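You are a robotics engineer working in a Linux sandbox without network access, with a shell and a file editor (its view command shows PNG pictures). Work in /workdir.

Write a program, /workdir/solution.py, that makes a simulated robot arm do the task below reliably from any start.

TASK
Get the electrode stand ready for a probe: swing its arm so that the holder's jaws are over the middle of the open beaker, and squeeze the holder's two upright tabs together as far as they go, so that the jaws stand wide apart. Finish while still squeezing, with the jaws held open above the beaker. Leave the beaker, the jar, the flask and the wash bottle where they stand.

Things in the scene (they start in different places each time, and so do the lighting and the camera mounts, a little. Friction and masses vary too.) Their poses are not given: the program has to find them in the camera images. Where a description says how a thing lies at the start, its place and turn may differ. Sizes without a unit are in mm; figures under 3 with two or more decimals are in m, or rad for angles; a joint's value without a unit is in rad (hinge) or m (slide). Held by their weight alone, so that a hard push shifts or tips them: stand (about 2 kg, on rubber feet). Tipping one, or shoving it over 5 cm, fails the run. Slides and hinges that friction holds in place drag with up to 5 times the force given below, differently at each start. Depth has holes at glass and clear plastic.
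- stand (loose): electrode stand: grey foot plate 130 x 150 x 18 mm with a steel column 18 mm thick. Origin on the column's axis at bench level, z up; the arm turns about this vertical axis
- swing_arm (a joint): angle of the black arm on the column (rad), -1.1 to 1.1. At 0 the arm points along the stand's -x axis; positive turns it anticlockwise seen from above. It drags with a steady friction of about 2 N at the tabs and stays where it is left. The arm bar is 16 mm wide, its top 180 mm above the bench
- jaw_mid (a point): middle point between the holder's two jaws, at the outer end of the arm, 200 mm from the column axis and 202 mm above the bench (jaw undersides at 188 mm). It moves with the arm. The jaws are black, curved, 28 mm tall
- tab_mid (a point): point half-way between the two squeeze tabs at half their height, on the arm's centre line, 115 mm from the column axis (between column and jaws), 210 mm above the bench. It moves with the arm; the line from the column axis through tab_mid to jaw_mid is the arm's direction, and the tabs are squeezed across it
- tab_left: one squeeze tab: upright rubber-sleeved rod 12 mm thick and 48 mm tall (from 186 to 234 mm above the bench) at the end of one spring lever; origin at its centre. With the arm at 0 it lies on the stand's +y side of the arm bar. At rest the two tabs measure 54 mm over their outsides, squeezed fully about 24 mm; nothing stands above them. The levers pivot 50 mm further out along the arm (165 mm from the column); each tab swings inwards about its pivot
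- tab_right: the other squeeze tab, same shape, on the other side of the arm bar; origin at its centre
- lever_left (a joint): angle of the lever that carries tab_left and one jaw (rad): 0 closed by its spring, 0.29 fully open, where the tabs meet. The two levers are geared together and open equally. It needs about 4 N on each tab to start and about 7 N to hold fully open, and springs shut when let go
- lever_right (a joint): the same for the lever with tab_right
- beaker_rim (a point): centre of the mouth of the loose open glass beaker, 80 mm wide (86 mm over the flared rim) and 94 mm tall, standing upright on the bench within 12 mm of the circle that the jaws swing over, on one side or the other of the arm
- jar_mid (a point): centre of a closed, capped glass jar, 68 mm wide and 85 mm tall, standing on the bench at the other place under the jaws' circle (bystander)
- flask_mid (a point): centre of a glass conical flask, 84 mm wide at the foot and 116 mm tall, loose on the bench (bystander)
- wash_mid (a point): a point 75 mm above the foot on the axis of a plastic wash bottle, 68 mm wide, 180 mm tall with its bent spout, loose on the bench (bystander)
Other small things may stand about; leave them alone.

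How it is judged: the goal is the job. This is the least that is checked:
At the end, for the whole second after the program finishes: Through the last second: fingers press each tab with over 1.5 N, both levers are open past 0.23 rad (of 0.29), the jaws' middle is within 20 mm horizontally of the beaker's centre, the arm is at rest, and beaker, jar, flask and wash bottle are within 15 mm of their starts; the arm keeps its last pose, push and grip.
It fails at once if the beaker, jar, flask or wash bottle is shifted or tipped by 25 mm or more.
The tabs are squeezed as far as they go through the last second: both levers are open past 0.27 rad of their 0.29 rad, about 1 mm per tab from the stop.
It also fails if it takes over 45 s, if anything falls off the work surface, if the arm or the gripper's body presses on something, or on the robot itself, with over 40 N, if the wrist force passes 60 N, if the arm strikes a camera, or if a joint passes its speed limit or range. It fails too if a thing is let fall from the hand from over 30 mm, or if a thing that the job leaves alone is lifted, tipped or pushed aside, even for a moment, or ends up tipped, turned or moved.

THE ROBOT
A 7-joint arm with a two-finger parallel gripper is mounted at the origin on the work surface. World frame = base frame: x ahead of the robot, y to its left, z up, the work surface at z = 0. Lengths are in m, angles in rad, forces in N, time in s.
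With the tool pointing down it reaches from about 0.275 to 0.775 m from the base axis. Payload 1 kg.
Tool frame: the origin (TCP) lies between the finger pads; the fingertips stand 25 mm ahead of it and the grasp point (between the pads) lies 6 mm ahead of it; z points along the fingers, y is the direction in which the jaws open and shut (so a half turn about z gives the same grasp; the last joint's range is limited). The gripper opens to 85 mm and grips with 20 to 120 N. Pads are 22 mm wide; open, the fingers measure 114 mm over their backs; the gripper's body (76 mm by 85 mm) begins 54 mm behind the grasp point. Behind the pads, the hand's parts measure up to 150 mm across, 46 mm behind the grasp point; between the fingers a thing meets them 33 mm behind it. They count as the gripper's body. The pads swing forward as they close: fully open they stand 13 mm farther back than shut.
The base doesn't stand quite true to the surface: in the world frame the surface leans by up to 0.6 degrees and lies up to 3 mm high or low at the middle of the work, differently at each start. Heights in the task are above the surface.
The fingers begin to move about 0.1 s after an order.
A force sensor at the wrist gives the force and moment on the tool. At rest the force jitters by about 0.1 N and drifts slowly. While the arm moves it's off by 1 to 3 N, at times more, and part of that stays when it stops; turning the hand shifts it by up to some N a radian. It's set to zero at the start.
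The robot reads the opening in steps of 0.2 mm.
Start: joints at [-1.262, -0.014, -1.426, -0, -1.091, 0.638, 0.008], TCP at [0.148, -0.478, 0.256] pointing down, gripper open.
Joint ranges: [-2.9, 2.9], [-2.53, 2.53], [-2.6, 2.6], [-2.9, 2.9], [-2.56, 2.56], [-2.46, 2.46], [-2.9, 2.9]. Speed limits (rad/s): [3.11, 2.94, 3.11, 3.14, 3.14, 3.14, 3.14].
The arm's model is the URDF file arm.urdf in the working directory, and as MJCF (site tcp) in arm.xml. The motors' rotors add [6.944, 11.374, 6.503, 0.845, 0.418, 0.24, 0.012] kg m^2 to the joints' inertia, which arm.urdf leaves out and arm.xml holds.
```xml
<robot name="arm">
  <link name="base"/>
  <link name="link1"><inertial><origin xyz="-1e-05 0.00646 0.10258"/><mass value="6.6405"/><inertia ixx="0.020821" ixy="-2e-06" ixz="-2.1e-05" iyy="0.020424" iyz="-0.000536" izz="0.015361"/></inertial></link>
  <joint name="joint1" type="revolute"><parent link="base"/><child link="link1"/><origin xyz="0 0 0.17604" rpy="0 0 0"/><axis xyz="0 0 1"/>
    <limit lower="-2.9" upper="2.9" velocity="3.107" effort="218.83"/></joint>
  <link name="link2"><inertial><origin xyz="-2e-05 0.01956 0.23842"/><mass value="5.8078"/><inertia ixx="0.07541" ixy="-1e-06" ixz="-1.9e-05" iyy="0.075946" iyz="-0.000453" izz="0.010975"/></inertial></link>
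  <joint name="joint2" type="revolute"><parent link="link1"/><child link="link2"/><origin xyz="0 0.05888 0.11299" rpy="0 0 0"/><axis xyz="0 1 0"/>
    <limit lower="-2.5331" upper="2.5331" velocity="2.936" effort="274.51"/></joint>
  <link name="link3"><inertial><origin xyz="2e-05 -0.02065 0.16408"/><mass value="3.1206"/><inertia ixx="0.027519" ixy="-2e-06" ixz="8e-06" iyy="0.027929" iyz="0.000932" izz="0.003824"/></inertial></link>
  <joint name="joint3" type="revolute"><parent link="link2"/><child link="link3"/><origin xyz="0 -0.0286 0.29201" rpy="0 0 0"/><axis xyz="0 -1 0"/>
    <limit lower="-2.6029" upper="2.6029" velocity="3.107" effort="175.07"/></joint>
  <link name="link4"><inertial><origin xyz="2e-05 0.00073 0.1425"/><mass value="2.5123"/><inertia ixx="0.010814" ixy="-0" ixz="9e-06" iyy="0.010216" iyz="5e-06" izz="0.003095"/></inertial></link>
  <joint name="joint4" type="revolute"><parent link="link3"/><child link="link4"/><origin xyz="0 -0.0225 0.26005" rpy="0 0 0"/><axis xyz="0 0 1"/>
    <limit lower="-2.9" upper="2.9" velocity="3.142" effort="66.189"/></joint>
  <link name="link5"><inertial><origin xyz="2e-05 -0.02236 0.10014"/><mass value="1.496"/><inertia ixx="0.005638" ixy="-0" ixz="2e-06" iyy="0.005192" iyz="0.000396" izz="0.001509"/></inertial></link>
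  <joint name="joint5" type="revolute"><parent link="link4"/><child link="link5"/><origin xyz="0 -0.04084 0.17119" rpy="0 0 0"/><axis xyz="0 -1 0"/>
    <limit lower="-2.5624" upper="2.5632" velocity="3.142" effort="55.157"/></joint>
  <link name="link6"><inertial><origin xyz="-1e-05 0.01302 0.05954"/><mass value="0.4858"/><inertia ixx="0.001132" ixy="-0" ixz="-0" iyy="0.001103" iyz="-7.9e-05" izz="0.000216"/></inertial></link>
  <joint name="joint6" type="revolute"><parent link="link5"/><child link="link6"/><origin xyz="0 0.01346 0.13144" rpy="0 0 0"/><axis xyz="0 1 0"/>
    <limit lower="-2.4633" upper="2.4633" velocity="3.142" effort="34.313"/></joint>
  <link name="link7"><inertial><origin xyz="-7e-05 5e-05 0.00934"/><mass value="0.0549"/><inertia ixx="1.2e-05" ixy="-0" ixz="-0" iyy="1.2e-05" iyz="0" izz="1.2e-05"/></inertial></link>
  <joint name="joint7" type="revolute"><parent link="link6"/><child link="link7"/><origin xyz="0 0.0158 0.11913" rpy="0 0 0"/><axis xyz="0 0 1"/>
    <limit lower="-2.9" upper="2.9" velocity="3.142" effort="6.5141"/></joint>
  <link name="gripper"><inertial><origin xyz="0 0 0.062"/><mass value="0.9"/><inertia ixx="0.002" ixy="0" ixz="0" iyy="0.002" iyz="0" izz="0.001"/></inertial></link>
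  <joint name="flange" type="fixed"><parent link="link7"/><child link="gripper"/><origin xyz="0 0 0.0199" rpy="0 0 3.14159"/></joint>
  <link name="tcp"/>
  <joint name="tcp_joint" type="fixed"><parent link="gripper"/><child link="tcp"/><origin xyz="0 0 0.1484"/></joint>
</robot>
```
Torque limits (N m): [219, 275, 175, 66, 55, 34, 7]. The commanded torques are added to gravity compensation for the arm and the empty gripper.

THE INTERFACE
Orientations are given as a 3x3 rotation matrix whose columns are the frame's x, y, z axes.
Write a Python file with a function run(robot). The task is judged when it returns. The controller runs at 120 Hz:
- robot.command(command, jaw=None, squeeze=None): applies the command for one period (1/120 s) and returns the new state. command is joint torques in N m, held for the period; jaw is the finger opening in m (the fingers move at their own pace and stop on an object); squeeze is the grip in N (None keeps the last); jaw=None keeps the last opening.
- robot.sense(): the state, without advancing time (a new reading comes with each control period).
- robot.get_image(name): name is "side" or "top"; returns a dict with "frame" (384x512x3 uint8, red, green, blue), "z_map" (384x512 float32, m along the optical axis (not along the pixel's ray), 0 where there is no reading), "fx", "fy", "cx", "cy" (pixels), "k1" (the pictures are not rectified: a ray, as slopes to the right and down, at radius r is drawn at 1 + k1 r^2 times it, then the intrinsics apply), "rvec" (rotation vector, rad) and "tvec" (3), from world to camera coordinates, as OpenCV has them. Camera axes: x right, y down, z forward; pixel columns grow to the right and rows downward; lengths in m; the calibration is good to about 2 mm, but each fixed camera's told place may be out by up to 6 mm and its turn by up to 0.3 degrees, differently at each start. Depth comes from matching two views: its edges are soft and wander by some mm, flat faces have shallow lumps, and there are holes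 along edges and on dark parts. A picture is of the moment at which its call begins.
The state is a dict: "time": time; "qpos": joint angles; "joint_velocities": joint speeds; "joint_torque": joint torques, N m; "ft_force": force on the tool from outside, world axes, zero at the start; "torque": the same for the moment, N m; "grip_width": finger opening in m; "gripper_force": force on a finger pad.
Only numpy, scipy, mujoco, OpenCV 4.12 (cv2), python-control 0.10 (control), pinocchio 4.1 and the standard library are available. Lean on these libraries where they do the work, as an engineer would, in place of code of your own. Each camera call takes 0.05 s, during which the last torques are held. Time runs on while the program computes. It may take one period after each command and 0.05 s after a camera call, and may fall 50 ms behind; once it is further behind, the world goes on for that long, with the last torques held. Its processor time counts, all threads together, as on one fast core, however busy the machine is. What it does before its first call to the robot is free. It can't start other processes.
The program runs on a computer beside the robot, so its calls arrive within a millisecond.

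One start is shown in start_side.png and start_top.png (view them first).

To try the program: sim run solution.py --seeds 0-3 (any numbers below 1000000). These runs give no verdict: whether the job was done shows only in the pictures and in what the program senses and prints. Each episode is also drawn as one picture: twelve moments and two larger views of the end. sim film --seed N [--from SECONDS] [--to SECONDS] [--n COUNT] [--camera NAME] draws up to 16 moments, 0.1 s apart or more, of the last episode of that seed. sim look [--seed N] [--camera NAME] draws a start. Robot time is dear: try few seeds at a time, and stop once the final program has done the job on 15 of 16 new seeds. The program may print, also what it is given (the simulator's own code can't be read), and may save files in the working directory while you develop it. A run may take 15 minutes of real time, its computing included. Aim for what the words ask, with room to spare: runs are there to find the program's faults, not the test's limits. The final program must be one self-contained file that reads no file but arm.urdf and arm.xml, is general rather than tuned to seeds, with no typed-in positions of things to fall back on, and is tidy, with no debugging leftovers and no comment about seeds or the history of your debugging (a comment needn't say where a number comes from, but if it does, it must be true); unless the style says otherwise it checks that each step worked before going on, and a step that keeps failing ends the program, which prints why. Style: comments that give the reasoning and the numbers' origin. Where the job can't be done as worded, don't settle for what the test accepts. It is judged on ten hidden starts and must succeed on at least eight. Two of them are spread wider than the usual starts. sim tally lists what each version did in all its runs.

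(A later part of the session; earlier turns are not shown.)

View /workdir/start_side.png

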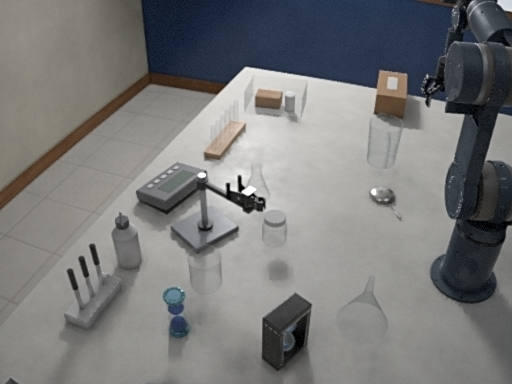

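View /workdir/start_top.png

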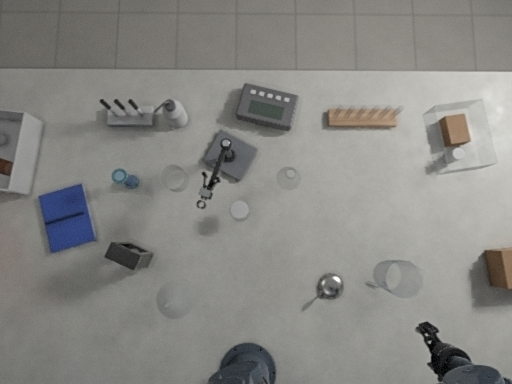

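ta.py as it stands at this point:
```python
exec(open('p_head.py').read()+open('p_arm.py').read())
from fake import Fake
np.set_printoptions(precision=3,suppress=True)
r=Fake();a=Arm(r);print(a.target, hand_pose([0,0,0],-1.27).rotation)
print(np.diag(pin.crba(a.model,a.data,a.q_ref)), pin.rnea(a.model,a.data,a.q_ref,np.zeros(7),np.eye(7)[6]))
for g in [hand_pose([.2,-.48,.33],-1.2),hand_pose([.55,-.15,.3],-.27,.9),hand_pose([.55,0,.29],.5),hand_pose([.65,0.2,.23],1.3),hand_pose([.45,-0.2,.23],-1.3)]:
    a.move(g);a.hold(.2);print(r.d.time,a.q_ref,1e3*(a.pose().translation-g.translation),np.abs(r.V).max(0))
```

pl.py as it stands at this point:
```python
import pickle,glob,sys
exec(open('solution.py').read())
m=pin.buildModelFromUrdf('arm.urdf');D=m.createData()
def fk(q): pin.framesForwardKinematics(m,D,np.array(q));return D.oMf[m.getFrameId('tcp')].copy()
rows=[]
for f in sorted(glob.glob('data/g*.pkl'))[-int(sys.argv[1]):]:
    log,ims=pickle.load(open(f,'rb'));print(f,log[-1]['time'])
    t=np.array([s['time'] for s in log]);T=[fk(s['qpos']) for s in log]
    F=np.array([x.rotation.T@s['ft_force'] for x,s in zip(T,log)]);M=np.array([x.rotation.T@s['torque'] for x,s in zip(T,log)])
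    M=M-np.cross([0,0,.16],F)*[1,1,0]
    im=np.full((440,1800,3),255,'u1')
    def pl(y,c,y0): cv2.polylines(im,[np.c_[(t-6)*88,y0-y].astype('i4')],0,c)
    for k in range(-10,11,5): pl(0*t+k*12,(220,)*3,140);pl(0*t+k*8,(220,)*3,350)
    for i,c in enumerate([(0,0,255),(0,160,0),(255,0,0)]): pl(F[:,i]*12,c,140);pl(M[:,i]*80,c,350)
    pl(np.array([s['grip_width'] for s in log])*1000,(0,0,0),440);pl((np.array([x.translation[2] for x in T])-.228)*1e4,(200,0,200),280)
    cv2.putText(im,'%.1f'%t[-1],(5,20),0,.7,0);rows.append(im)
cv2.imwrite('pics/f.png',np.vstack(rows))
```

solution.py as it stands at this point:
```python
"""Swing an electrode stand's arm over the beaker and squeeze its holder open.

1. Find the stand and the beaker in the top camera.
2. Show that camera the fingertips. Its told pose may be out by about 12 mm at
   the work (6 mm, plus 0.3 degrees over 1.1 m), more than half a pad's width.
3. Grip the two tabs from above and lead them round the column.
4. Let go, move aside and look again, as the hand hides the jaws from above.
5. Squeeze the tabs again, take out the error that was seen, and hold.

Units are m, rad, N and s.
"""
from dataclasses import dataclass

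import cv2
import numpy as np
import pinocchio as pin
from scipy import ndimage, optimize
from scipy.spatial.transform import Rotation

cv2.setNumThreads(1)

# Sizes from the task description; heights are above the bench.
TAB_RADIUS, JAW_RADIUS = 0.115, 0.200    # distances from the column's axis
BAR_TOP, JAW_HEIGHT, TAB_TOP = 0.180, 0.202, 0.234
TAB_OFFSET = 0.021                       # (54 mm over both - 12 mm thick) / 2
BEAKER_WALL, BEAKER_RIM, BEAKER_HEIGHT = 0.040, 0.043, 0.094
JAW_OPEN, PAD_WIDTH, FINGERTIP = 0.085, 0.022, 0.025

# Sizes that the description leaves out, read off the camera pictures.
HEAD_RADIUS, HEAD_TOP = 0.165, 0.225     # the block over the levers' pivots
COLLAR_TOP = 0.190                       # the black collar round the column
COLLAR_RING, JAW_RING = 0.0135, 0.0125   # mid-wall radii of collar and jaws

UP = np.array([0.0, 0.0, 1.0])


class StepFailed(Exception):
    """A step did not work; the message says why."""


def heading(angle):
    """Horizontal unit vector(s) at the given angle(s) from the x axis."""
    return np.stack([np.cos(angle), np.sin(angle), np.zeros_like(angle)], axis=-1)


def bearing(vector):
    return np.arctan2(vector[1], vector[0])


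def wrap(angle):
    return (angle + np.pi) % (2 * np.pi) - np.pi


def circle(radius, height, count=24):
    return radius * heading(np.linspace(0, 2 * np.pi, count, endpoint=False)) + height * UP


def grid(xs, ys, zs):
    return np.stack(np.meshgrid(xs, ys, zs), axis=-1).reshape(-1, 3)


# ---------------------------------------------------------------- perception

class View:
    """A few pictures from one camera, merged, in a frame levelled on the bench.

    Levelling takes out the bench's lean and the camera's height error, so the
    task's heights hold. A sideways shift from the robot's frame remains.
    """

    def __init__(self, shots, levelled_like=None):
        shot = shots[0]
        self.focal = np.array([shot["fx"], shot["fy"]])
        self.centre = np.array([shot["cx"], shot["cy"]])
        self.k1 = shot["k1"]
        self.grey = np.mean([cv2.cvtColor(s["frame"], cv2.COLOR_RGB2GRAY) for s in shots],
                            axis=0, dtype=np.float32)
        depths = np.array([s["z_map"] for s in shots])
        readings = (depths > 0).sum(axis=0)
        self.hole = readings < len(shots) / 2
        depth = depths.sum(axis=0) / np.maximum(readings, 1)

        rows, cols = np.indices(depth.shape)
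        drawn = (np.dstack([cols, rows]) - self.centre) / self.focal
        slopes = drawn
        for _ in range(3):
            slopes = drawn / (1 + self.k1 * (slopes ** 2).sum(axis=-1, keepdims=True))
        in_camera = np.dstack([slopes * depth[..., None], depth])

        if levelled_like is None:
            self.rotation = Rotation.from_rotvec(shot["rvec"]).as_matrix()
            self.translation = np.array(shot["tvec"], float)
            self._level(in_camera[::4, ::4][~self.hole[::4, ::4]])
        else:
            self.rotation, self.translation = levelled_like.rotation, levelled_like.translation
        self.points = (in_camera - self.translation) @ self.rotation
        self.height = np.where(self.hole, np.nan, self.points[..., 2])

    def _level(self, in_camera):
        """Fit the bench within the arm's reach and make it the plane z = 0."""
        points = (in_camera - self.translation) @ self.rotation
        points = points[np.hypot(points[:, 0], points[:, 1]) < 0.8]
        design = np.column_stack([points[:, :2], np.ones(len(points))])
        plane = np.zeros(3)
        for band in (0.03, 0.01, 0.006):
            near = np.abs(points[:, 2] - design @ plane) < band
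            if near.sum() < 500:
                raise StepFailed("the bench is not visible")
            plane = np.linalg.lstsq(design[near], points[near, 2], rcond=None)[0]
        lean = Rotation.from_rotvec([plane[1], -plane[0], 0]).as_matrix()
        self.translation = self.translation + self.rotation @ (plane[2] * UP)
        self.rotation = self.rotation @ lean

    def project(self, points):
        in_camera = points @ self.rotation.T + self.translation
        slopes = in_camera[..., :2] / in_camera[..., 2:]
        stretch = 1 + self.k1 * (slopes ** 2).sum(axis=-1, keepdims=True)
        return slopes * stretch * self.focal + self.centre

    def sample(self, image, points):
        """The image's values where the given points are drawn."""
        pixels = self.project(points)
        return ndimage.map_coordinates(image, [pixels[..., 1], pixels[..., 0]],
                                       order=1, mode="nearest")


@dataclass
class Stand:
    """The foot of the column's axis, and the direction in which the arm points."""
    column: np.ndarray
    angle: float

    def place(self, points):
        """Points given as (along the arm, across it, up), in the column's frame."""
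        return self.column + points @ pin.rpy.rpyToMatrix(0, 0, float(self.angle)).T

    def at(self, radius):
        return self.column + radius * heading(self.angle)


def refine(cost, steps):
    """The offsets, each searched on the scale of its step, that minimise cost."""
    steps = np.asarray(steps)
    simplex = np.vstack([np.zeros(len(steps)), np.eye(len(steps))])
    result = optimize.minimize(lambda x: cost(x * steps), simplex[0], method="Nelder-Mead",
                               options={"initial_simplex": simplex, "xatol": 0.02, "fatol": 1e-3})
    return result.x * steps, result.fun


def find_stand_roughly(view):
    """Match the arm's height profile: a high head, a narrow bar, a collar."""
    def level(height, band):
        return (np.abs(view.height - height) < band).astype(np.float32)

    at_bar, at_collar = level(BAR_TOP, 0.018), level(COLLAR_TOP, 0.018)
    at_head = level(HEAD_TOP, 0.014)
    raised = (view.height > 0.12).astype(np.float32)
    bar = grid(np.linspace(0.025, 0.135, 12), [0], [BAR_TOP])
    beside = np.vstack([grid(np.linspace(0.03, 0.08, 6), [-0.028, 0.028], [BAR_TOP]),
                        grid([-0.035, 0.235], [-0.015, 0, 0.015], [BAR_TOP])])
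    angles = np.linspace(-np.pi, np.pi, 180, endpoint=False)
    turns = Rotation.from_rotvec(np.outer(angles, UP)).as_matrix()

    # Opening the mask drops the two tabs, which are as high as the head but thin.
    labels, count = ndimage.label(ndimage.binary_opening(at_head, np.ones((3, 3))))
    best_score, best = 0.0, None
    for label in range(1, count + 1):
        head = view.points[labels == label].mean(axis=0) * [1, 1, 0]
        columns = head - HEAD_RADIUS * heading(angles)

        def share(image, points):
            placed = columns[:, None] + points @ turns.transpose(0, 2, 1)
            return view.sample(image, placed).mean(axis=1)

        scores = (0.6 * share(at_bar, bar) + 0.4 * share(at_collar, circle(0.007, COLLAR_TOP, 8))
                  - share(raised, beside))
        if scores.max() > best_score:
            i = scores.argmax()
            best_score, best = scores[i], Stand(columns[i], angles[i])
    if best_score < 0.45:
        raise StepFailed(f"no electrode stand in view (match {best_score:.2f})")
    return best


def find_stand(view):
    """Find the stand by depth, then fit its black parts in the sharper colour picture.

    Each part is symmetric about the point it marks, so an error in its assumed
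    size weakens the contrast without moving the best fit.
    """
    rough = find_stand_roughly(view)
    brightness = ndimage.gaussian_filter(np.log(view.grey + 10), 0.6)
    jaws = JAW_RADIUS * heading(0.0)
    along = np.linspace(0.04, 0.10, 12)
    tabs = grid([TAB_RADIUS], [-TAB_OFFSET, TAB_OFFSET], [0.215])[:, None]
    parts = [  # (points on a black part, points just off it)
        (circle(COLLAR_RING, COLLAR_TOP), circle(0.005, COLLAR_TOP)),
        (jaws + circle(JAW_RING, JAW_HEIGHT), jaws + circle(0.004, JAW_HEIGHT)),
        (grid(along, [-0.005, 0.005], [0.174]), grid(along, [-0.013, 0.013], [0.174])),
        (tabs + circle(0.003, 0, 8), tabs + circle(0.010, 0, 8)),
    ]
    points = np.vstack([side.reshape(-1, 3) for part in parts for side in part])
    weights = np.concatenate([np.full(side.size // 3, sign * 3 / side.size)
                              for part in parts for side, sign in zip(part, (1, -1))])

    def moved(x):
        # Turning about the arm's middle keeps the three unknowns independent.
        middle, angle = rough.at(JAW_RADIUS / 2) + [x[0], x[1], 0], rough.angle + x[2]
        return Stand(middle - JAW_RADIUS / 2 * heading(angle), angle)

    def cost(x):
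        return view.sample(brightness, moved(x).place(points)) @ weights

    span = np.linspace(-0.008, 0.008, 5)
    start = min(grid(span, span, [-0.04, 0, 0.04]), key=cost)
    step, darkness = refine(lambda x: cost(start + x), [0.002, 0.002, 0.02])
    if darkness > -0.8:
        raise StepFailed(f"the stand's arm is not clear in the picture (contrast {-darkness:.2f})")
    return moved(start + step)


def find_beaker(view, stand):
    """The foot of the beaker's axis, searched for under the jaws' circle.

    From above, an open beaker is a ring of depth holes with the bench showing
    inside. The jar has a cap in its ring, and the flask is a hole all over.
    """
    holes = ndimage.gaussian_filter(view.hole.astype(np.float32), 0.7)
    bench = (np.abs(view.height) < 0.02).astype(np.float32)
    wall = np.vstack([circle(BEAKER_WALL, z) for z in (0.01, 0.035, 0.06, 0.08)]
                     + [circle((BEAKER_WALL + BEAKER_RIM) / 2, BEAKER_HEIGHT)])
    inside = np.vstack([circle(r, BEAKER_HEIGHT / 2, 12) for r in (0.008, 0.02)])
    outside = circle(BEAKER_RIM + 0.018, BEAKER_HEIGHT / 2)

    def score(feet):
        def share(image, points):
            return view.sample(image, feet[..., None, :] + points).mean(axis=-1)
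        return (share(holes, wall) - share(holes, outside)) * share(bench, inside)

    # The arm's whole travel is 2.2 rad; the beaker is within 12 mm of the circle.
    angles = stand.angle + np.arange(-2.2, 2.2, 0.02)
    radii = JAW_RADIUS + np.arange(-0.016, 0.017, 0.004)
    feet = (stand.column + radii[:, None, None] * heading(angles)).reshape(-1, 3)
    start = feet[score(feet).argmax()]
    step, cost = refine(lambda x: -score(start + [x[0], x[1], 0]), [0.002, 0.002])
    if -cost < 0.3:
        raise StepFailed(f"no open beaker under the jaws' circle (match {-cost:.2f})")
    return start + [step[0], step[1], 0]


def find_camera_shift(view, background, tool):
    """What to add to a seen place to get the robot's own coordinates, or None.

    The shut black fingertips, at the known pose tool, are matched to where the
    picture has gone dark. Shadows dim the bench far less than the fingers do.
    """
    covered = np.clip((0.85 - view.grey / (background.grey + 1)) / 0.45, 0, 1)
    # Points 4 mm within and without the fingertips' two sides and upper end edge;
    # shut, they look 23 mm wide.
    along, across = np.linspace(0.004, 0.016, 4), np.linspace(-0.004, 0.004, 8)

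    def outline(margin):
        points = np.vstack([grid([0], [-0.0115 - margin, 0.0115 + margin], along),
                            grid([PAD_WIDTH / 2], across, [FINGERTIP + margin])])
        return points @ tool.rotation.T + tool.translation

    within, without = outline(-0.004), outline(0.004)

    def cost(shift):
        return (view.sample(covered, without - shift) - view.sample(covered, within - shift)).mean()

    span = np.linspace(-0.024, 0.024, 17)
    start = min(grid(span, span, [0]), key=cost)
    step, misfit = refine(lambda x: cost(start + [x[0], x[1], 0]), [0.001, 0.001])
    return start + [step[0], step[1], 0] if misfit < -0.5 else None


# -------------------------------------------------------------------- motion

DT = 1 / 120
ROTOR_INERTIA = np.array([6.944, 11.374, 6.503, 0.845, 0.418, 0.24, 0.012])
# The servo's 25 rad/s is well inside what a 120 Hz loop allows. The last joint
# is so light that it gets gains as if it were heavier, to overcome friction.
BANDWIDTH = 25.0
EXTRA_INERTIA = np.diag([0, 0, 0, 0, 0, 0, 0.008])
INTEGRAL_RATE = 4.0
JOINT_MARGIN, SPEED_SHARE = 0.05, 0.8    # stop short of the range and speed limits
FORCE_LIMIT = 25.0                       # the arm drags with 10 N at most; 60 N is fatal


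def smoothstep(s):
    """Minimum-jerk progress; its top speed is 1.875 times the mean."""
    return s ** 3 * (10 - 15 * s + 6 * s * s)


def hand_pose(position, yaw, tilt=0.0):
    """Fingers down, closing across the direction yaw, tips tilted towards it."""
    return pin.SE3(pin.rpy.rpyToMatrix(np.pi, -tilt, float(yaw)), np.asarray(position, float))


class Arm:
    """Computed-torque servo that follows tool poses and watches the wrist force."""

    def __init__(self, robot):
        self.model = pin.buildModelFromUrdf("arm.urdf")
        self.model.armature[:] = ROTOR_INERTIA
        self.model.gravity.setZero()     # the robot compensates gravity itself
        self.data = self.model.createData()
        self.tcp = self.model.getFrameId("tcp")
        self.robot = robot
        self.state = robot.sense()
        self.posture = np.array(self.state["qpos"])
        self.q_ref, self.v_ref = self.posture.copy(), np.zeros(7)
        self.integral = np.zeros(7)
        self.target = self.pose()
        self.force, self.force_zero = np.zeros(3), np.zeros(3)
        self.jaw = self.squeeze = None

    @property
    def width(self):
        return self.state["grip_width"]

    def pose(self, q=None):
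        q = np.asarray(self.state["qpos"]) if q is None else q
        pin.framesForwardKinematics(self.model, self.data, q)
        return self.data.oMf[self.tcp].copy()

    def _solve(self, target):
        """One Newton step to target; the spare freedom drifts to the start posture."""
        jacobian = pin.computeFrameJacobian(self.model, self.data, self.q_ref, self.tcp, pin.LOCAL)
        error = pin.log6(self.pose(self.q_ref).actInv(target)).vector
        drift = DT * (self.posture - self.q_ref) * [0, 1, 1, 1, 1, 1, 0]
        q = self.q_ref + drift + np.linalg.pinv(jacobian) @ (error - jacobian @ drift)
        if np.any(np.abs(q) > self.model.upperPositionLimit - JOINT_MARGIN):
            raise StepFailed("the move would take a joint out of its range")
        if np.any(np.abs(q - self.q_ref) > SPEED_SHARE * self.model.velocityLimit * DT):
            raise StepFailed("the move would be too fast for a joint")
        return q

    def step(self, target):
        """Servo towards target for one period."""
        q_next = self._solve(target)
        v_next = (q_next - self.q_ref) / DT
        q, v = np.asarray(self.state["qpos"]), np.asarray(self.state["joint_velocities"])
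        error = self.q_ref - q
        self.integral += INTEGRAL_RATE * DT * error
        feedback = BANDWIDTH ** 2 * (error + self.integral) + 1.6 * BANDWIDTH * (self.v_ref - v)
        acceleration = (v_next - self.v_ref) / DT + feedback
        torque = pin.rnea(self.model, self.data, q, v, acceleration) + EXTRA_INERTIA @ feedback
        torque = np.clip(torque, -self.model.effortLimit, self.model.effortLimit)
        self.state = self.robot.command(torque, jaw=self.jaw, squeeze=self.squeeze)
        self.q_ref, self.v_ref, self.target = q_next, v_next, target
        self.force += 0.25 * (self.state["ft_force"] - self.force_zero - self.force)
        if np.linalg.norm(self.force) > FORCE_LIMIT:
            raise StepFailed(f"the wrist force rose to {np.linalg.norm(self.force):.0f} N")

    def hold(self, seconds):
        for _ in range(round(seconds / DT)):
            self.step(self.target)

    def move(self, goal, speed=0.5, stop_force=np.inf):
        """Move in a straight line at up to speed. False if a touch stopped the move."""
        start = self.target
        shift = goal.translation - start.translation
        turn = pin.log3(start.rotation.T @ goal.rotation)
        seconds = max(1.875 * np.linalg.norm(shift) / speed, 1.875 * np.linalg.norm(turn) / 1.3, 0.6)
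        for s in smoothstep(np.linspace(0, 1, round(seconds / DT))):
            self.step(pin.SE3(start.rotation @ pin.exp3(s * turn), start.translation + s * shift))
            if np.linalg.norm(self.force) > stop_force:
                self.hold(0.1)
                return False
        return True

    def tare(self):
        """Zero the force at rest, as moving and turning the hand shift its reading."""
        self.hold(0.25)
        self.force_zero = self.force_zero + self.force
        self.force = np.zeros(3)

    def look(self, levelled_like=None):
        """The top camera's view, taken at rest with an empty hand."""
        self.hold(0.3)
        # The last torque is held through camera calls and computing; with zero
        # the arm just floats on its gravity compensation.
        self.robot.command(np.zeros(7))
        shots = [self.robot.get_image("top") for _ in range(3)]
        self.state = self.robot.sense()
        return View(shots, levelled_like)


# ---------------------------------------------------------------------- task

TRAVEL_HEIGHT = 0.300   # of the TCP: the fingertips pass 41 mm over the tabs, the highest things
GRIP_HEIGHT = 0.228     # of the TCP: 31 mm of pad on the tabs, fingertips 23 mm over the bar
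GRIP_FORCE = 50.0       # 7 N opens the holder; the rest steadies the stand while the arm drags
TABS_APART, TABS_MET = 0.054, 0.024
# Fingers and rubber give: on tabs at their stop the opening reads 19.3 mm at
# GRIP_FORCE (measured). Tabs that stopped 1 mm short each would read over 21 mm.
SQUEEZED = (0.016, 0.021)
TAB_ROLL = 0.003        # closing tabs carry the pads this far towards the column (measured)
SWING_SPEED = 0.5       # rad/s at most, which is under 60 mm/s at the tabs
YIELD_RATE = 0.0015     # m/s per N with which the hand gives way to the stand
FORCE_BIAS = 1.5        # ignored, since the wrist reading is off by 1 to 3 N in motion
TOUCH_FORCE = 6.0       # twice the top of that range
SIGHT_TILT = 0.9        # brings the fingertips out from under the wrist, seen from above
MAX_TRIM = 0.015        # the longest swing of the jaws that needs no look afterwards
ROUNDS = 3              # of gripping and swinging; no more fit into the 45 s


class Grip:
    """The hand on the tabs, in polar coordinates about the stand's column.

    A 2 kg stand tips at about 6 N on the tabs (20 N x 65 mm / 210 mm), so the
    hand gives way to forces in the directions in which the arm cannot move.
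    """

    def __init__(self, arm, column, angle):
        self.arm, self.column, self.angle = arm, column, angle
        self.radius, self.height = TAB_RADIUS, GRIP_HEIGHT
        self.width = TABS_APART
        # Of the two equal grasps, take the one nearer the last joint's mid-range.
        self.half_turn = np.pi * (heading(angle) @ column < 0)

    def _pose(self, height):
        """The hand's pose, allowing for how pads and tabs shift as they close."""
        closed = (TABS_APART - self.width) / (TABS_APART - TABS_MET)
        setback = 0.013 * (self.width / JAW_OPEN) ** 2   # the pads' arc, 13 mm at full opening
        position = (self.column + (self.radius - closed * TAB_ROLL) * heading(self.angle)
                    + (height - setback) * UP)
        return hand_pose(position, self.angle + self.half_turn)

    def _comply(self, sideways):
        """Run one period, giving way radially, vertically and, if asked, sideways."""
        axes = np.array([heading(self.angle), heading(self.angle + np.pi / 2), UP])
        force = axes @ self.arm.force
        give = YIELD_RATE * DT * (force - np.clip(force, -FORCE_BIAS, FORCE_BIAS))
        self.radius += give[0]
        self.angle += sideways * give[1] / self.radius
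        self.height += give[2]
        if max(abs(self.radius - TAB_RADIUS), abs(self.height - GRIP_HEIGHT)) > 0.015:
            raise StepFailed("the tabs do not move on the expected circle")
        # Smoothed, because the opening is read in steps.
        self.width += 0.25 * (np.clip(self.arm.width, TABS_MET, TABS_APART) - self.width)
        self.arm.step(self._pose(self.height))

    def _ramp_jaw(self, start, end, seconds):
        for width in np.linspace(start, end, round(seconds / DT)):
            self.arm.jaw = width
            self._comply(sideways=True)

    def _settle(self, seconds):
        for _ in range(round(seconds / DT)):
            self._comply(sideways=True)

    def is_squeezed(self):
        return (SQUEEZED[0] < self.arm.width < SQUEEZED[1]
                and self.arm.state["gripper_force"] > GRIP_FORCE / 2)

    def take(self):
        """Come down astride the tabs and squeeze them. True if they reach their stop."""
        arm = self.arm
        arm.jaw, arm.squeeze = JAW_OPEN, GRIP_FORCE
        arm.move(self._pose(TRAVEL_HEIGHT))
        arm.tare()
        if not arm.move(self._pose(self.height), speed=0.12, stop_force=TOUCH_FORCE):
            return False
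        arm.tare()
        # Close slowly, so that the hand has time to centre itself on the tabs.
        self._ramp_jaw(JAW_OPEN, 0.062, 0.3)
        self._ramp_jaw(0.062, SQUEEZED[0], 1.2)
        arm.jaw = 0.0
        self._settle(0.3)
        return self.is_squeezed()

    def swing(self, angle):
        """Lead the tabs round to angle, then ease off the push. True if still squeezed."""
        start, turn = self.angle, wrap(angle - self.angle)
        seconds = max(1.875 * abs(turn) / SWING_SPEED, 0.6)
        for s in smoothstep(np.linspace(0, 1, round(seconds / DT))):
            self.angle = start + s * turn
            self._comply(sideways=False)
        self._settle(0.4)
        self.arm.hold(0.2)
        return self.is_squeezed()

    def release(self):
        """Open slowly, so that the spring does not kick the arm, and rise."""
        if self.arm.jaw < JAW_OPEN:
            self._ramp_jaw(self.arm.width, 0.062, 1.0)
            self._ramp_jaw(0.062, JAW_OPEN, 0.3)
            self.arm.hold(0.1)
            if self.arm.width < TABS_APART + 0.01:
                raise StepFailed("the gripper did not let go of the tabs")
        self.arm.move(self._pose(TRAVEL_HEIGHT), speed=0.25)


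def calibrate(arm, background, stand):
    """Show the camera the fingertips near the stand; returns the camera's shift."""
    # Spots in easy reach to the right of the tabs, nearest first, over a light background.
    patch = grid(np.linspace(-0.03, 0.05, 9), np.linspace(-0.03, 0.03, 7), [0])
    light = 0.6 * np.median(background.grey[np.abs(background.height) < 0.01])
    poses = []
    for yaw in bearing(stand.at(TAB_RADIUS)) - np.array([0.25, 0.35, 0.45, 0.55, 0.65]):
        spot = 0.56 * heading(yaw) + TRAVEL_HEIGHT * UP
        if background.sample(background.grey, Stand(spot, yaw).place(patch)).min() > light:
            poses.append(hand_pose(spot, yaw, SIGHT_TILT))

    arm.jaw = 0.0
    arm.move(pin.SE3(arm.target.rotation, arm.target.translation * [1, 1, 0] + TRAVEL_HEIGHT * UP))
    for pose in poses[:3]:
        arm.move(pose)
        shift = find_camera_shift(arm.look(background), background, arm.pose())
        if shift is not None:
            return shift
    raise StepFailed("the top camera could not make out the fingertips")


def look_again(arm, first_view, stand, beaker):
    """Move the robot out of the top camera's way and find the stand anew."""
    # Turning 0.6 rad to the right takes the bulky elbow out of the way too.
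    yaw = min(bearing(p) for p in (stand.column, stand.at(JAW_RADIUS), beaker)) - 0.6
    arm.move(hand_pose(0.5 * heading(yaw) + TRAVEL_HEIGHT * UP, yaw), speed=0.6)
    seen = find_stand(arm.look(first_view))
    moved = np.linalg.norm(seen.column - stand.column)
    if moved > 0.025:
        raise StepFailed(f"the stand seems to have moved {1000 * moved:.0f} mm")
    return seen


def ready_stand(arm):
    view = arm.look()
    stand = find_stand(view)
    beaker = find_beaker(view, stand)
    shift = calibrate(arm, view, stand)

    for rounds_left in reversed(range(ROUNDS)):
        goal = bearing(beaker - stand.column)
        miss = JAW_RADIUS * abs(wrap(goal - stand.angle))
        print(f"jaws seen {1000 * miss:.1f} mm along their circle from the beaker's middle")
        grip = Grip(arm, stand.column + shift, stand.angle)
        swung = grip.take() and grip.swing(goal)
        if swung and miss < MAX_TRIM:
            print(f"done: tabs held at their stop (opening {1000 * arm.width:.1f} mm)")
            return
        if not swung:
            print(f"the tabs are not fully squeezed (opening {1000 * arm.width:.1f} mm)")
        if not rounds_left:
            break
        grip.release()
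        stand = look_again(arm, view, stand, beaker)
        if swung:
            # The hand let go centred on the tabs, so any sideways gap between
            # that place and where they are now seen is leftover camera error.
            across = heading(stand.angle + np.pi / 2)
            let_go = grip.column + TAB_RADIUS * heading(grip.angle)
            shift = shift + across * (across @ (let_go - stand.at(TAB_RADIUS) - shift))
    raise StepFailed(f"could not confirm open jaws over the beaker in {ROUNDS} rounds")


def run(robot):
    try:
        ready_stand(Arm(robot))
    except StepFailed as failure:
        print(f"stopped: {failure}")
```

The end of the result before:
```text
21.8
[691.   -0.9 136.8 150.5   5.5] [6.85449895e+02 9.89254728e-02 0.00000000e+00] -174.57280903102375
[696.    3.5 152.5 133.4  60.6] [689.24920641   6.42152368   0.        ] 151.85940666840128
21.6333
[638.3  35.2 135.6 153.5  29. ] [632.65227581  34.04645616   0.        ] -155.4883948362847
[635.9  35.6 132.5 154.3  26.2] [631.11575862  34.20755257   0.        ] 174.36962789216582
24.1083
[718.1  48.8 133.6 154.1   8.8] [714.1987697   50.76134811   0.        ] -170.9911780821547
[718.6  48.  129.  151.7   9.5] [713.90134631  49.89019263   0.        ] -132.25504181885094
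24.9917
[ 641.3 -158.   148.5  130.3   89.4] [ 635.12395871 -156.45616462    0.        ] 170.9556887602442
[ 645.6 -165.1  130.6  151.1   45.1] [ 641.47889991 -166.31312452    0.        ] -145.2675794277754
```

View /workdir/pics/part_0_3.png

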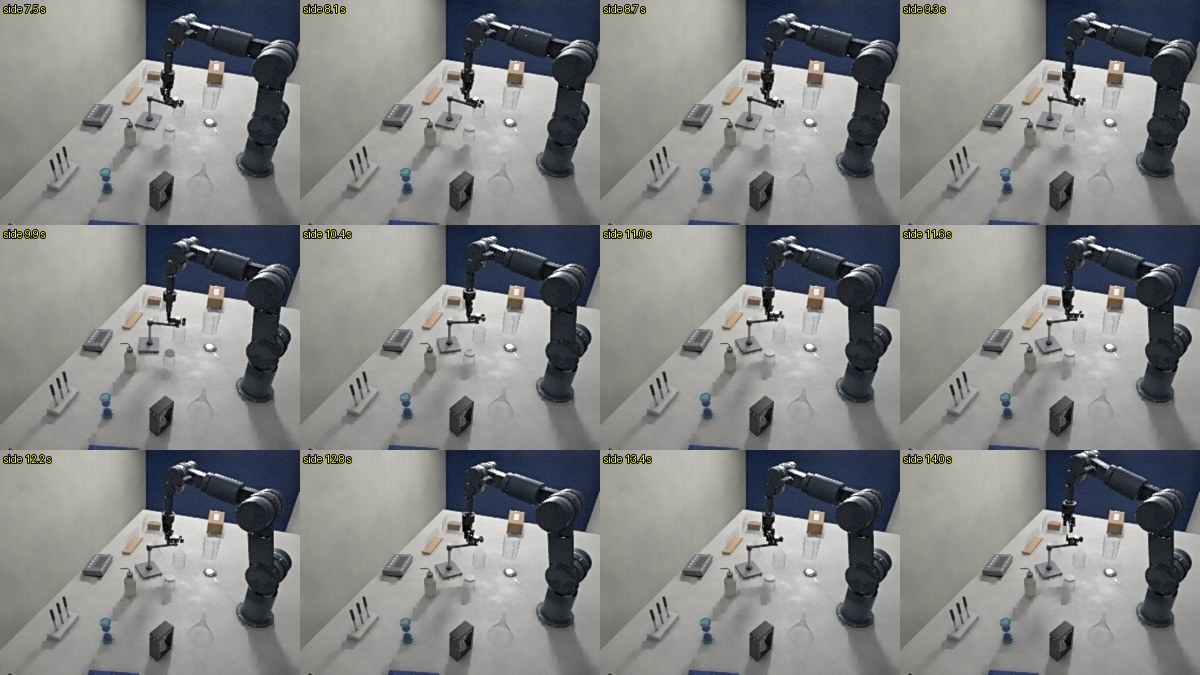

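```bash
cd /workdir; python - <<'E'
import re
def sub(f,a,b):
    s=open(f).read();assert a in s,a;open(f,'w').write(s.replace(a,b))
sub('p_head.py','''2. Show that camera the fingertips. Its told pose may be out by about 12 mm at
   the work (6 mm, plus 0.3 degrees over 1.1 m), more than half a pad's width.
3. Grip the two tabs from above and lead them round the column.
4. Let go, move aside and look again, as the hand hides the jaws from above.
5. Squeeze the tabs again, take out the error that was seen, and hold.

Units are m, rad, N and s.''','''2. Show that camera the fingertips. Its told pose may be out by some 12 mm at
   the work (6 mm, plus 0.3 degrees over 1.1 m), more than half a pad's width.
3. Grip the arm's bar near the column, press the stand down and turn the arm.
4. Let go, move aside and look again, as the robot hides the jaws from above.
5. Squeeze the tabs, take out the small error that was seen, and hold.

Units are m, rad, N and s.''')
sub('p_head.py','BAR_TOP, JAW_HEIGHT, TAB_TOP = 0.180, 0.202, 0.234','PLATE_TOP, BAR_TOP, JAW_HEIGHT = 0.018, 0.180, 0.202')
sub('p_head.py','TAB_OFFSET = 0.021  ','TABS_APART, TABS_MET = 0.054, 0.024      # over their outsides\nTAB_OFFSET = 0.021  ')
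sub('p_arm.py','''# The servo's 25 rad/s is well inside what a 120 Hz loop allows. The last joint
# is so light that it gets gains as if it were heavier, to overcome friction.
BANDWIDTH = 25.0
EXTRA_INERTIA = np.diag([0, 0, 0, 0, 0, 0, 0.008])
INTEGRAL_RATE = 4.0
''','''# Servo bandwidths in rad/s, well inside what a 120 Hz loop allows. The last
# joint is so light that it needs more to be stiff enough to turn the stand's arm.
BANDWIDTH = np.array([25, 25, 25, 25, 25, 25, 45.0])
INTEGRAL_RATE = 4.0                      # 1/s: takes out the error that joint friction leaves
''')
sub('p_arm.py','25.0                       # the arm drags with 10 N at most; 60 N is fatal','45.0                       # between the 30 N press and the 60 N allowed')
sub('p_arm.py','''    def step(self, target):
        """Servo towards target for one period."""''','''    def step(self, target, push=np.zeros(3)):
        """Servo towards target for one period, while exerting the force push."""''')
sub('p_arm.py','''        torque = pin.rnea(self.model, self.data, q, v, acceleration) + EXTRA_INERTIA @ feedback
''','''        jacobian = pin.computeFrameJacobian(self.model, self.data, q, self.tcp,
                                            pin.LOCAL_WORLD_ALIGNED)
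        torque = pin.rnea(self.model, self.data, q, v, acceleration) + push @ jacobian[:3]
''')
sub('p_arm.py','''        self.force, self.force_zero = np.zeros(3), np.zeros(3)
''','''        self.wrench, self.wrench_zero = np.zeros(6), np.zeros(6)
''')
sub('p_arm.py','''    def pose(self, q=None):''','''    @property
    def force(self):
        return self.wrench[:3]

    @property
    def twist(self):
        """The moment on the hand about the vertical."""
        return self.wrench[5]

    def pose(self, q=None):''')
sub('p_arm.py','''        self.force += 0.25 * (self.state["ft_force"] - self.force_zero - self.force)
''','''        reading = np.concatenate([self.state["ft_force"], self.state["torque"]])
        self.wrench += 0.25 * (reading - self.wrench_zero - self.wrench)   # 30 ms low-pass
''')
sub('p_arm.py','''        self.force_zero = self.force_zero + self.force
        self.force = np.zeros(3)''','''        self.wrench_zero = self.wrench_zero + self.wrench
        self.wrench = np.zeros(6)''')
sub('p_arm.py','''        seconds = max(1.875 * np.linalg.norm(shift) / speed, 1.875 * np.linalg.norm(turn) / 1.3, 0.6)
        for s in smoothstep(np.linspace(0, 1, round(seconds / DT))):''','''        for s in progress(max(np.linalg.norm(shift) / speed, np.linalg.norm(turn) / TURN_SPEED)):''')
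sub('p_arm.py','''def smoothstep(s):
    """Minimum-jerk progress; its top speed is 1.875 times the mean."""
''','''def progress(seconds_at_top_speed):
    """Minimum-jerk steps from 0 to 1, whose top speed is 1.875 times their mean."""
    s = np.linspace(0, 1, round(max(1.875 * seconds_at_top_speed, 0.6) / DT))
''')
sub('p_arm.py','JOINT_MARGIN,','TURN_SPEED = 1.3                         # of the hand, in rad/s: under half the joints\' limits\nJOINT_MARGIN,')
sub('p_vis.py','def find_beaker(','''def plate_angle(view, stand):
    """The direction of the foot plate's edges, known up to a quarter turn."""
    near = np.linalg.norm((view.points - stand.column)[..., :2], axis=-1) < 0.115
    plate = ndimage.binary_opening(near & (np.abs(view.height - PLATE_TOP) < 0.008), np.ones((3, 3)))
    if not plate.any():
        raise StepFailed("the stand's foot plate is not visible")
    return np.radians(cv2.minAreaRect(view.points[plate][:, :2].astype(np.float32))[2])


def find_beaker(''')
s=open('p_task.py').read()
tail=s[s.index('def calibrate'):s.index('def ready_stand')]
open('p_task.py','w').write('''# ---------------------------------------------------------------------- task

TRAVEL_HEIGHT = 0.300   # of the TCP: the fingertips pass 41 mm over the tabs
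SWING_SPEED = 0.6       # rad/s at most
# The speed in m/s per N with which the hand gives way along the arm, across it
# and upwards. It is lowest where the contact is stiffest, to keep the loop stable.
YIELD_RATE = np.array([0.0015, 0.0015, 0.0005])
TWIST_YIELD_RATE = 0.2  # the same about the vertical, in rad/s per N m
FORCE_BIAS = 1.5        # ignored, since the wrist reading is off by 1 to 3 N in motion
TOUCH_FORCE = 6.0       # twice the top of that range
SIGHT_TILT = 0.9        # brings the fingertips out from under the wrist, seen from above
MAX_TRIM = 0.015        # the jaws' longest swing by the tabs, which is not looked at afterwards
ROUNDS = 3              # a swing, a squeeze and one retry; no more fit into the 45 s


class Grip:
    """The hand on the stand's arm, from above and closing across it.

    A 2 kg stand tips at about 6 N on the tabs (20 N x 65 mm / 210 mm), so the
    hand gives way to forces that it does not mean to exert. Subclasses say
    where and how hard to grip, and how to give way.
    """

    def __init__(self, arm, column, angle):
        self.arm, self.angle = arm, angle
        self.column, self.seen_column = column.copy(), column
        # Of the two equal grasps, take the one nearer the last joint's mid-range.
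        self.half_turn = np.pi * (heading(angle) @ column < 0)

    def _pose(self, radius, height):
        position = self.column + radius * heading(self.angle) + height * UP
        return hand_pose(position, self.angle + self.half_turn)

    def _axes(self):
        """Rows: along the arm, across it, up."""
        return np.array([heading(self.angle), heading(self.angle + np.pi / 2), UP])

    def _give(self, push=np.zeros(3)):
        """This period's yielding along _axes, for a hand that means to exert push."""
        if np.linalg.norm(self.column - self.seen_column) > 0.015:
            raise StepFailed("the stand's arm does not move as expected")
        excess = self._axes() @ self.arm.force + push
        return YIELD_RATE * DT * (excess - np.clip(excess, -FORCE_BIAS, FORCE_BIAS))

    def _ramp_jaw(self, start, end, seconds):
        for width in np.linspace(start, end, round(seconds / DT)):
            self.arm.jaw = width
            self._comply(turning=False)

    def _settle(self, seconds):
        for _ in range(round(seconds / DT)):
            self._comply(turning=False)

    def _turn(self, angle):
        start, turn = self.angle, wrap(angle - self.angle)
        for s in progress(abs(turn) / SWING_SPEED):
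            self.angle = start + s * turn
            self._comply(turning=True)

    def is_held(self):
        return (self.HELD[0] < self.arm.width < self.HELD[1]
                and self.arm.state["gripper_force"] > self.SQUEEZE / 2)

    def take(self):
        """Come down astride the part and close on it. True if it is then held."""
        arm = self.arm
        arm.jaw, arm.squeeze = self.OPENING, self.SQUEEZE
        arm.move(self._pose(self.RADIUS, TRAVEL_HEIGHT))
        arm.tare()
        if not arm.move(self._grip_pose(), speed=0.15, stop_force=TOUCH_FORCE):
            print("the fingers touched something on the way down")
            return False
        arm.tare()
        # Close slowly, so that the hand has time to centre itself.
        self._ramp_jaw(self.OPENING, self.HELD[0], 1.4)
        arm.jaw = 0.0
        self._settle(0.3)
        return self.is_held()

    def release(self):
        """Open slowly, so that nothing kicks the arm, and rise."""
        arm = self.arm
        if arm.jaw < self.OPENING:
            self._ramp_jaw(arm.width, self.OPENING, 0.8)
            arm.hold(0.2)
            if arm.width < self.OPENING - 0.01:
                raise StepFailed("the gripper did not let go")
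        arm.move(self._pose(self.RADIUS, TRAVEL_HEIGHT), speed=0.3)


class BarGrip(Grip):
    """Turns the arm by its bar, leaving the stand's foot where it is.

    The hinge drags with up to 1.15 N m (5 x 2 N x 115 mm), but the feet slip at
    about 0.7 N m (measured), so the whole stand may spin instead. Pressing down
    raises their load from 20 to 50 N. That is only safe over the foot plate,
    and so the hand grips near the column and turns the bar with a pure couple.
    """

    RADIUS = 0.047          # the pads clear the collar by 19 mm, the hand's body the tabs by 20
    HEIGHT = 0.184          # of the TCP: the fingertips reach 21 mm below the bar's top
    OPENING = 0.046         # 15 mm to spare on each side of the 16 mm bar
    SQUEEZE = 100.0         # 22 mm pads then pass on over 2 N m
    HELD = (0.004, 0.018)   # the bar reads thinner than it is, as the fingers give
    PRESS = np.array([-4.0, 0.0, -30.0])   # aimed a little inwards, to load the rear feet too

    def __init__(self, arm, column, angle):
        super().__init__(arm, column, angle)
        self.push = np.zeros(3)

    def _grip_pose(self):
        return self._pose(self.RADIUS, self.HEIGHT)

    def _comply(self, turning):
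        self.column += self._give(self.push) @ self._axes()
        if not turning:
            self.angle += TWIST_YIELD_RATE * DT * self.arm.twist
        self.arm.step(self._grip_pose(), self.push @ self._axes())

    def _ramp_push(self, end):
        for push in np.linspace(self.push, end, round(0.6 / DT)):
            self.push = push
            self._comply(turning=False)

    def swing(self, angle):
        """Turn the arm to angle. True if the bar is still held."""
        self._ramp_push(self.PRESS)
        self._turn(angle)
        self._settle(0.3)
        self._ramp_push(np.zeros(3))
        return self.is_held()


class TabGrip(Grip):
    """Squeezes the tabs to their stop, and can nudge the arm by them."""

    RADIUS = TAB_RADIUS
    HEIGHT = 0.228          # of the TCP: 31 mm of pad on the tabs, fingertips 23 mm over the bar
    OPENING = 0.078         # 12 mm to spare on each side
    SQUEEZE = 50.0          # far more than the 7 N that the spring needs
    # Fingers and rubber give: with the tabs at their stop the opening reads about
    # 19 mm at this squeeze (measured). Tabs 1 mm short each would add 2 mm.
    HELD = (0.016, 0.021)
    ROLL = 0.003            # closing tabs carry the pads this far towards the column (measured)

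    def __init__(self, arm, column, angle):
        super().__init__(arm, column, angle)
        self.width = TABS_APART

    def _grip_pose(self):
        """Allows for how pads and tabs shift as they close, so neither drags the other."""
        closed = (TABS_APART - self.width) / (TABS_APART - TABS_MET)
        setback = 0.013 * (self.width / JAW_OPEN) ** 2   # the pads' arc, 13 mm at full opening
        return self._pose(self.RADIUS - closed * self.ROLL, self.HEIGHT - setback)

    def _comply(self, turning):
        give = self._give()
        self.column += (give * [1, 0, 1]) @ self._axes()
        if not turning:
            self.angle += give[1] / self.RADIUS
        # Smoothed, because the opening is read in steps.
        self.width += 0.25 * (np.clip(self.arm.width, TABS_MET, TABS_APART) - self.width)
        self.arm.step(self._grip_pose())

    def swing(self, angle):
        """Lead the tabs to angle and ease off the push. True if they are still squeezed."""
        self._turn(angle)
        self._settle(0.5)
        return self.is_held()


'''+tail+'''def ready_stand(arm):
    first_view = arm.look()
    stand = find_stand(first_view)
    beaker = find_beaker(first_view, stand)
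    shift = calibrate(arm, first_view, stand)

    for rounds_left in reversed(range(ROUNDS)):
        goal = bearing(beaker - stand.column)
        miss = JAW_RADIUS * abs(wrap(goal - stand.angle))
        off_circle = np.linalg.norm(beaker - stand.column) - JAW_RADIUS
        print(f"beaker seen {1000 * miss:.1f} mm from the jaws along their circle "
              f"and {1000 * off_circle:.1f} mm outside it")
        in_place = miss < MAX_TRIM
        if not in_place and not rounds_left:
            raise StepFailed("the jaws are not over the beaker, and time is running out")

        grip = (TabGrip if in_place else BarGrip)(arm, stand.column + shift, stand.angle)
        worked = grip.take() and grip.swing(goal)
        if worked and in_place:
            print(f"done: tabs held at their stop (opening {1000 * arm.width:.1f} mm)")
            return
        if not worked:
            print(f"the grip failed (opening {1000 * arm.width:.1f} mm)")
        grip.release()
        if rounds_left:
            stand = look_again(arm, first_view, stand, beaker)
    raise StepFailed("the tabs could not be squeezed to their stop")


def run(robot):
    try:
        ready_stand(Arm(robot))
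    except StepFailed as failure:
        print(f"stopped: {failure}")
''')
sub('p_task.py','''    seen = find_stand(arm.look(first_view))
    moved = np.linalg.norm(seen.column - stand.column)
''','''    view = arm.look(first_view)
    seen = find_stand(view)
    moved = np.linalg.norm(seen.column - stand.column)
    turned = wrap(4 * (plate_angle(view, seen) - plate_angle(first_view, stand))) / 4
    print(f"the stand's foot has moved {1000 * moved:.1f} mm and turned {np.degrees(turned):.0f} degrees")
''')
s=open('p_dbg.py').read()
s=s[:s.index('ex=lambda')]+'''ex=lambda g,*a:('%.1f ang %.4f'%(g.arm.state['time'],g.angle),1e3*(g.column-g.seen_column),g.arm.wrench,g.arm.width)
Grip.take=tr(Grip.take,ex);Grip._turn=tr(Grip._turn,ex);BarGrip.swing=tr(BarGrip.swing,ex);TabGrip.swing=tr(TabGrip.swing,ex);Grip.release=tr(Grip.release,ex)
'''+s[s.index('_run=run'):]
open('p_dbg.py','w').write(s)
E
cat p_head.py p_vis.py p_arm.py p_task.py > solution.py; cat solution.py p_dbg.py > dbg.py; python ta.py | tail -3; sim run dbg.py --seeds 2-3; python pl.py 2
```

View /workdir/pics/f.png

```text
 [-0.955 -0.296 -0.   ]
 [ 0.     0.    -1.   ]]
[ 8.227 13.772  7.817  0.982  0.551  0.282  0.013] [-0.001  0.     0.    -0.     0.    -0.     0.013]
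seed 2: ran (24.07 s, 1.49 s of it while the program computed)
  peaks (forces smoothed over 0.04 s; joint_speed as a share of its limit): {'wrist_N': 37.12, 'joint_speed': 0.52}
  printed:
      q -2.55 find_stand Stand(column=array([0.6854, 0.0001, 0.    ]), angle=np.float64(-3.046721453834884)) 
      q -0.74 find_beaker [0.5175 0.1016 0.    ] 
      q -0.88 find_camera_shift [-0.0044 -0.0033  0.    ] 
    beaker seen 127.7 mm from the jaws along their circle and -3.7 mm outside it
    take True ('9.1 ang -3.0593', array([ 0.0158, -0.2067,  0.4975]), array([-0.0276, -2.6875,  0.4669, -0.4055,  0.0691, -0.013 ]), 0.013824)
    _turn None ('11.7 ang -3.6850', array([-0.8219, -1.4076,  0.3995]), array([-3.5607,  0.3475, 26.1029,  0.309 ,  0.7136,  0.9519]), 0.013824)
    swing True ('12.6 ang -3.6575', array([-0.0347,  0.824 ,  1.3184]), array([ 0.9292, -4.7501, -4.6594, -0.6173, -0.0092, -0.2297]), 0.013824)
    release None ('14.3 ang -3.6650', array([0.0939, 0.3498, 0.4482]), array([ 0.2438, -0.0814, -0.2222,  0.007 ,  0.0098,  0.0059]), 0.04608)
      q -2.24 find_stand Stand(column=array([0.6851, 0.0004, 0.    ]), angle=np.float64(2.6161715321895898)) 
    the stand's foot has moved 0.5 mm and turned -1 degrees
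    beaker seen 3.5 mm from the jaws along their circle and -4.2 mm outside it
    take True ('21.3 ang 2.6169', array([-0.1984,  0.1122, -0.3455]), array([ 1.8721,  3.7055, -0.0495,  0.7093, -0.4247, -0.0681]), 0.019200000000000002)
    _turn None ('21.9 ang 2.5985', array([ 0.9827, -0.594 , -0.2193]), array([ 1.142 , -4.6568,  2.6507, -0.7335, -0.3117,  0.1577]), 0.019200000000000002)
    swing True ('22.4 ang 2.6102', array([ 1.4267, -0.8601,  0.0339]), array([-1.5172,  1.1845,  3.1199,  0.3433,  0.1646,  0.1181]), 0.019200000000000002)
    done: tabs held at their stop (opening 19.2 mm)
seed 3: ran (26.16 s, 0.55 s of it while the program computed)
  peaks (forces smoothed over 0.04 s; joint_speed as a share of its limit): {'wrist_N': 36.48, 'joint_speed': 0.48}
  printed:
      q -2.54 find_stand Stand(column=array([ 0.6351, -0.1565,  0.    ]), angle=np.float64(2.983323770062752)) 
      q -0.80 find_beaker [ 0.4817 -0.2864  0.    ] 
      q -0.72 find_camera_shift [-0.0007  0.0024  0.    ] 
    beaker seen 172.2 mm from the jaws along their circle and 1.1 mm outside it
    take True ('8.6 ang 2.9781', array([0.   , 0.   , 0.424]), array([ 0.4909, -0.7918,  0.4944, -0.0663, -0.0826, -0.045 ]), 0.013632)
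    _turn None ('11.9 ang 3.8441', array([-0.4587,  1.3109,  0.0162]), array([-4.021 , -1.5638, 30.6169, -0.4305,  0.5045, -0.7154]), 0.013632)
    swing True ('12.8 ang 3.8232', array([0.3265, 0.5196, 0.5292]), array([-2.0108,  0.1065, -6.9557, -0.1184,  0.2191,  0.2022]), 0.013632)
    release None ('14.5 ang 3.8317', array([ 0.2777,  0.5294, -0.0125]), array([-0.2201,  0.0853, -0.1255, -0.0014,  0.0101,  0.0031]), 0.04608)
      q -2.73 find_stand Stand(column=array([ 0.6348, -0.1565,  0.    ]), angle=np.float64(-2.4536489284160874)) 
    the stand's foot has moved 0.4 mm and turned -1 degrees
    beaker seen 3.1 mm from the jaws along their circle and 0.8 mm outside it
    take True ('23.7 ang -2.4669', array([ 0.2206,  0.1762, -0.5853]), array([ 2.4216, -1.132 , -5.0845, -0.1972, -0.4117,  0.1149]), 0.018816)
    _turn None ('24.3 ang -2.4381', array([ 0.5408,  0.4445, -0.4713]), array([ 1.3993,  3.9019,  5.685 ,  0.6403, -0.3575, -0.076 ]), 0.018816)
    swing True ('24.8 ang -2.4524', array([1.4905, 1.2422, 0.3337]), array([-1.1008,  4.3169,  4.8047,  0.7782,  0.1362, -0.0859]), 0.018816)
    done: tabs held at their stop (opening 18.8 mm)
seed 2 drawn, picture: /workdir/pics/film_12_2.png
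seed 3 drawn, picture: /workdir/pics/film_12_3.png
2 run
data/g1799217491072514908.pkl 22.3833
data/g1799217496681352440.pkl 24.7583
Traceback (most recent call last):
  File "/workdir/ta.py", line 7, in <module>
    a.move(g);a.hold(.2);print(r.d.time,a.q_ref,1e3*(a.pose().translation-g.translation),np.abs(r.V).max(0))
    ~~~~~~^^^
  File "<string>", line 165, in move
  File "<string>", line 150, in step
KeyError: 'torque'
```

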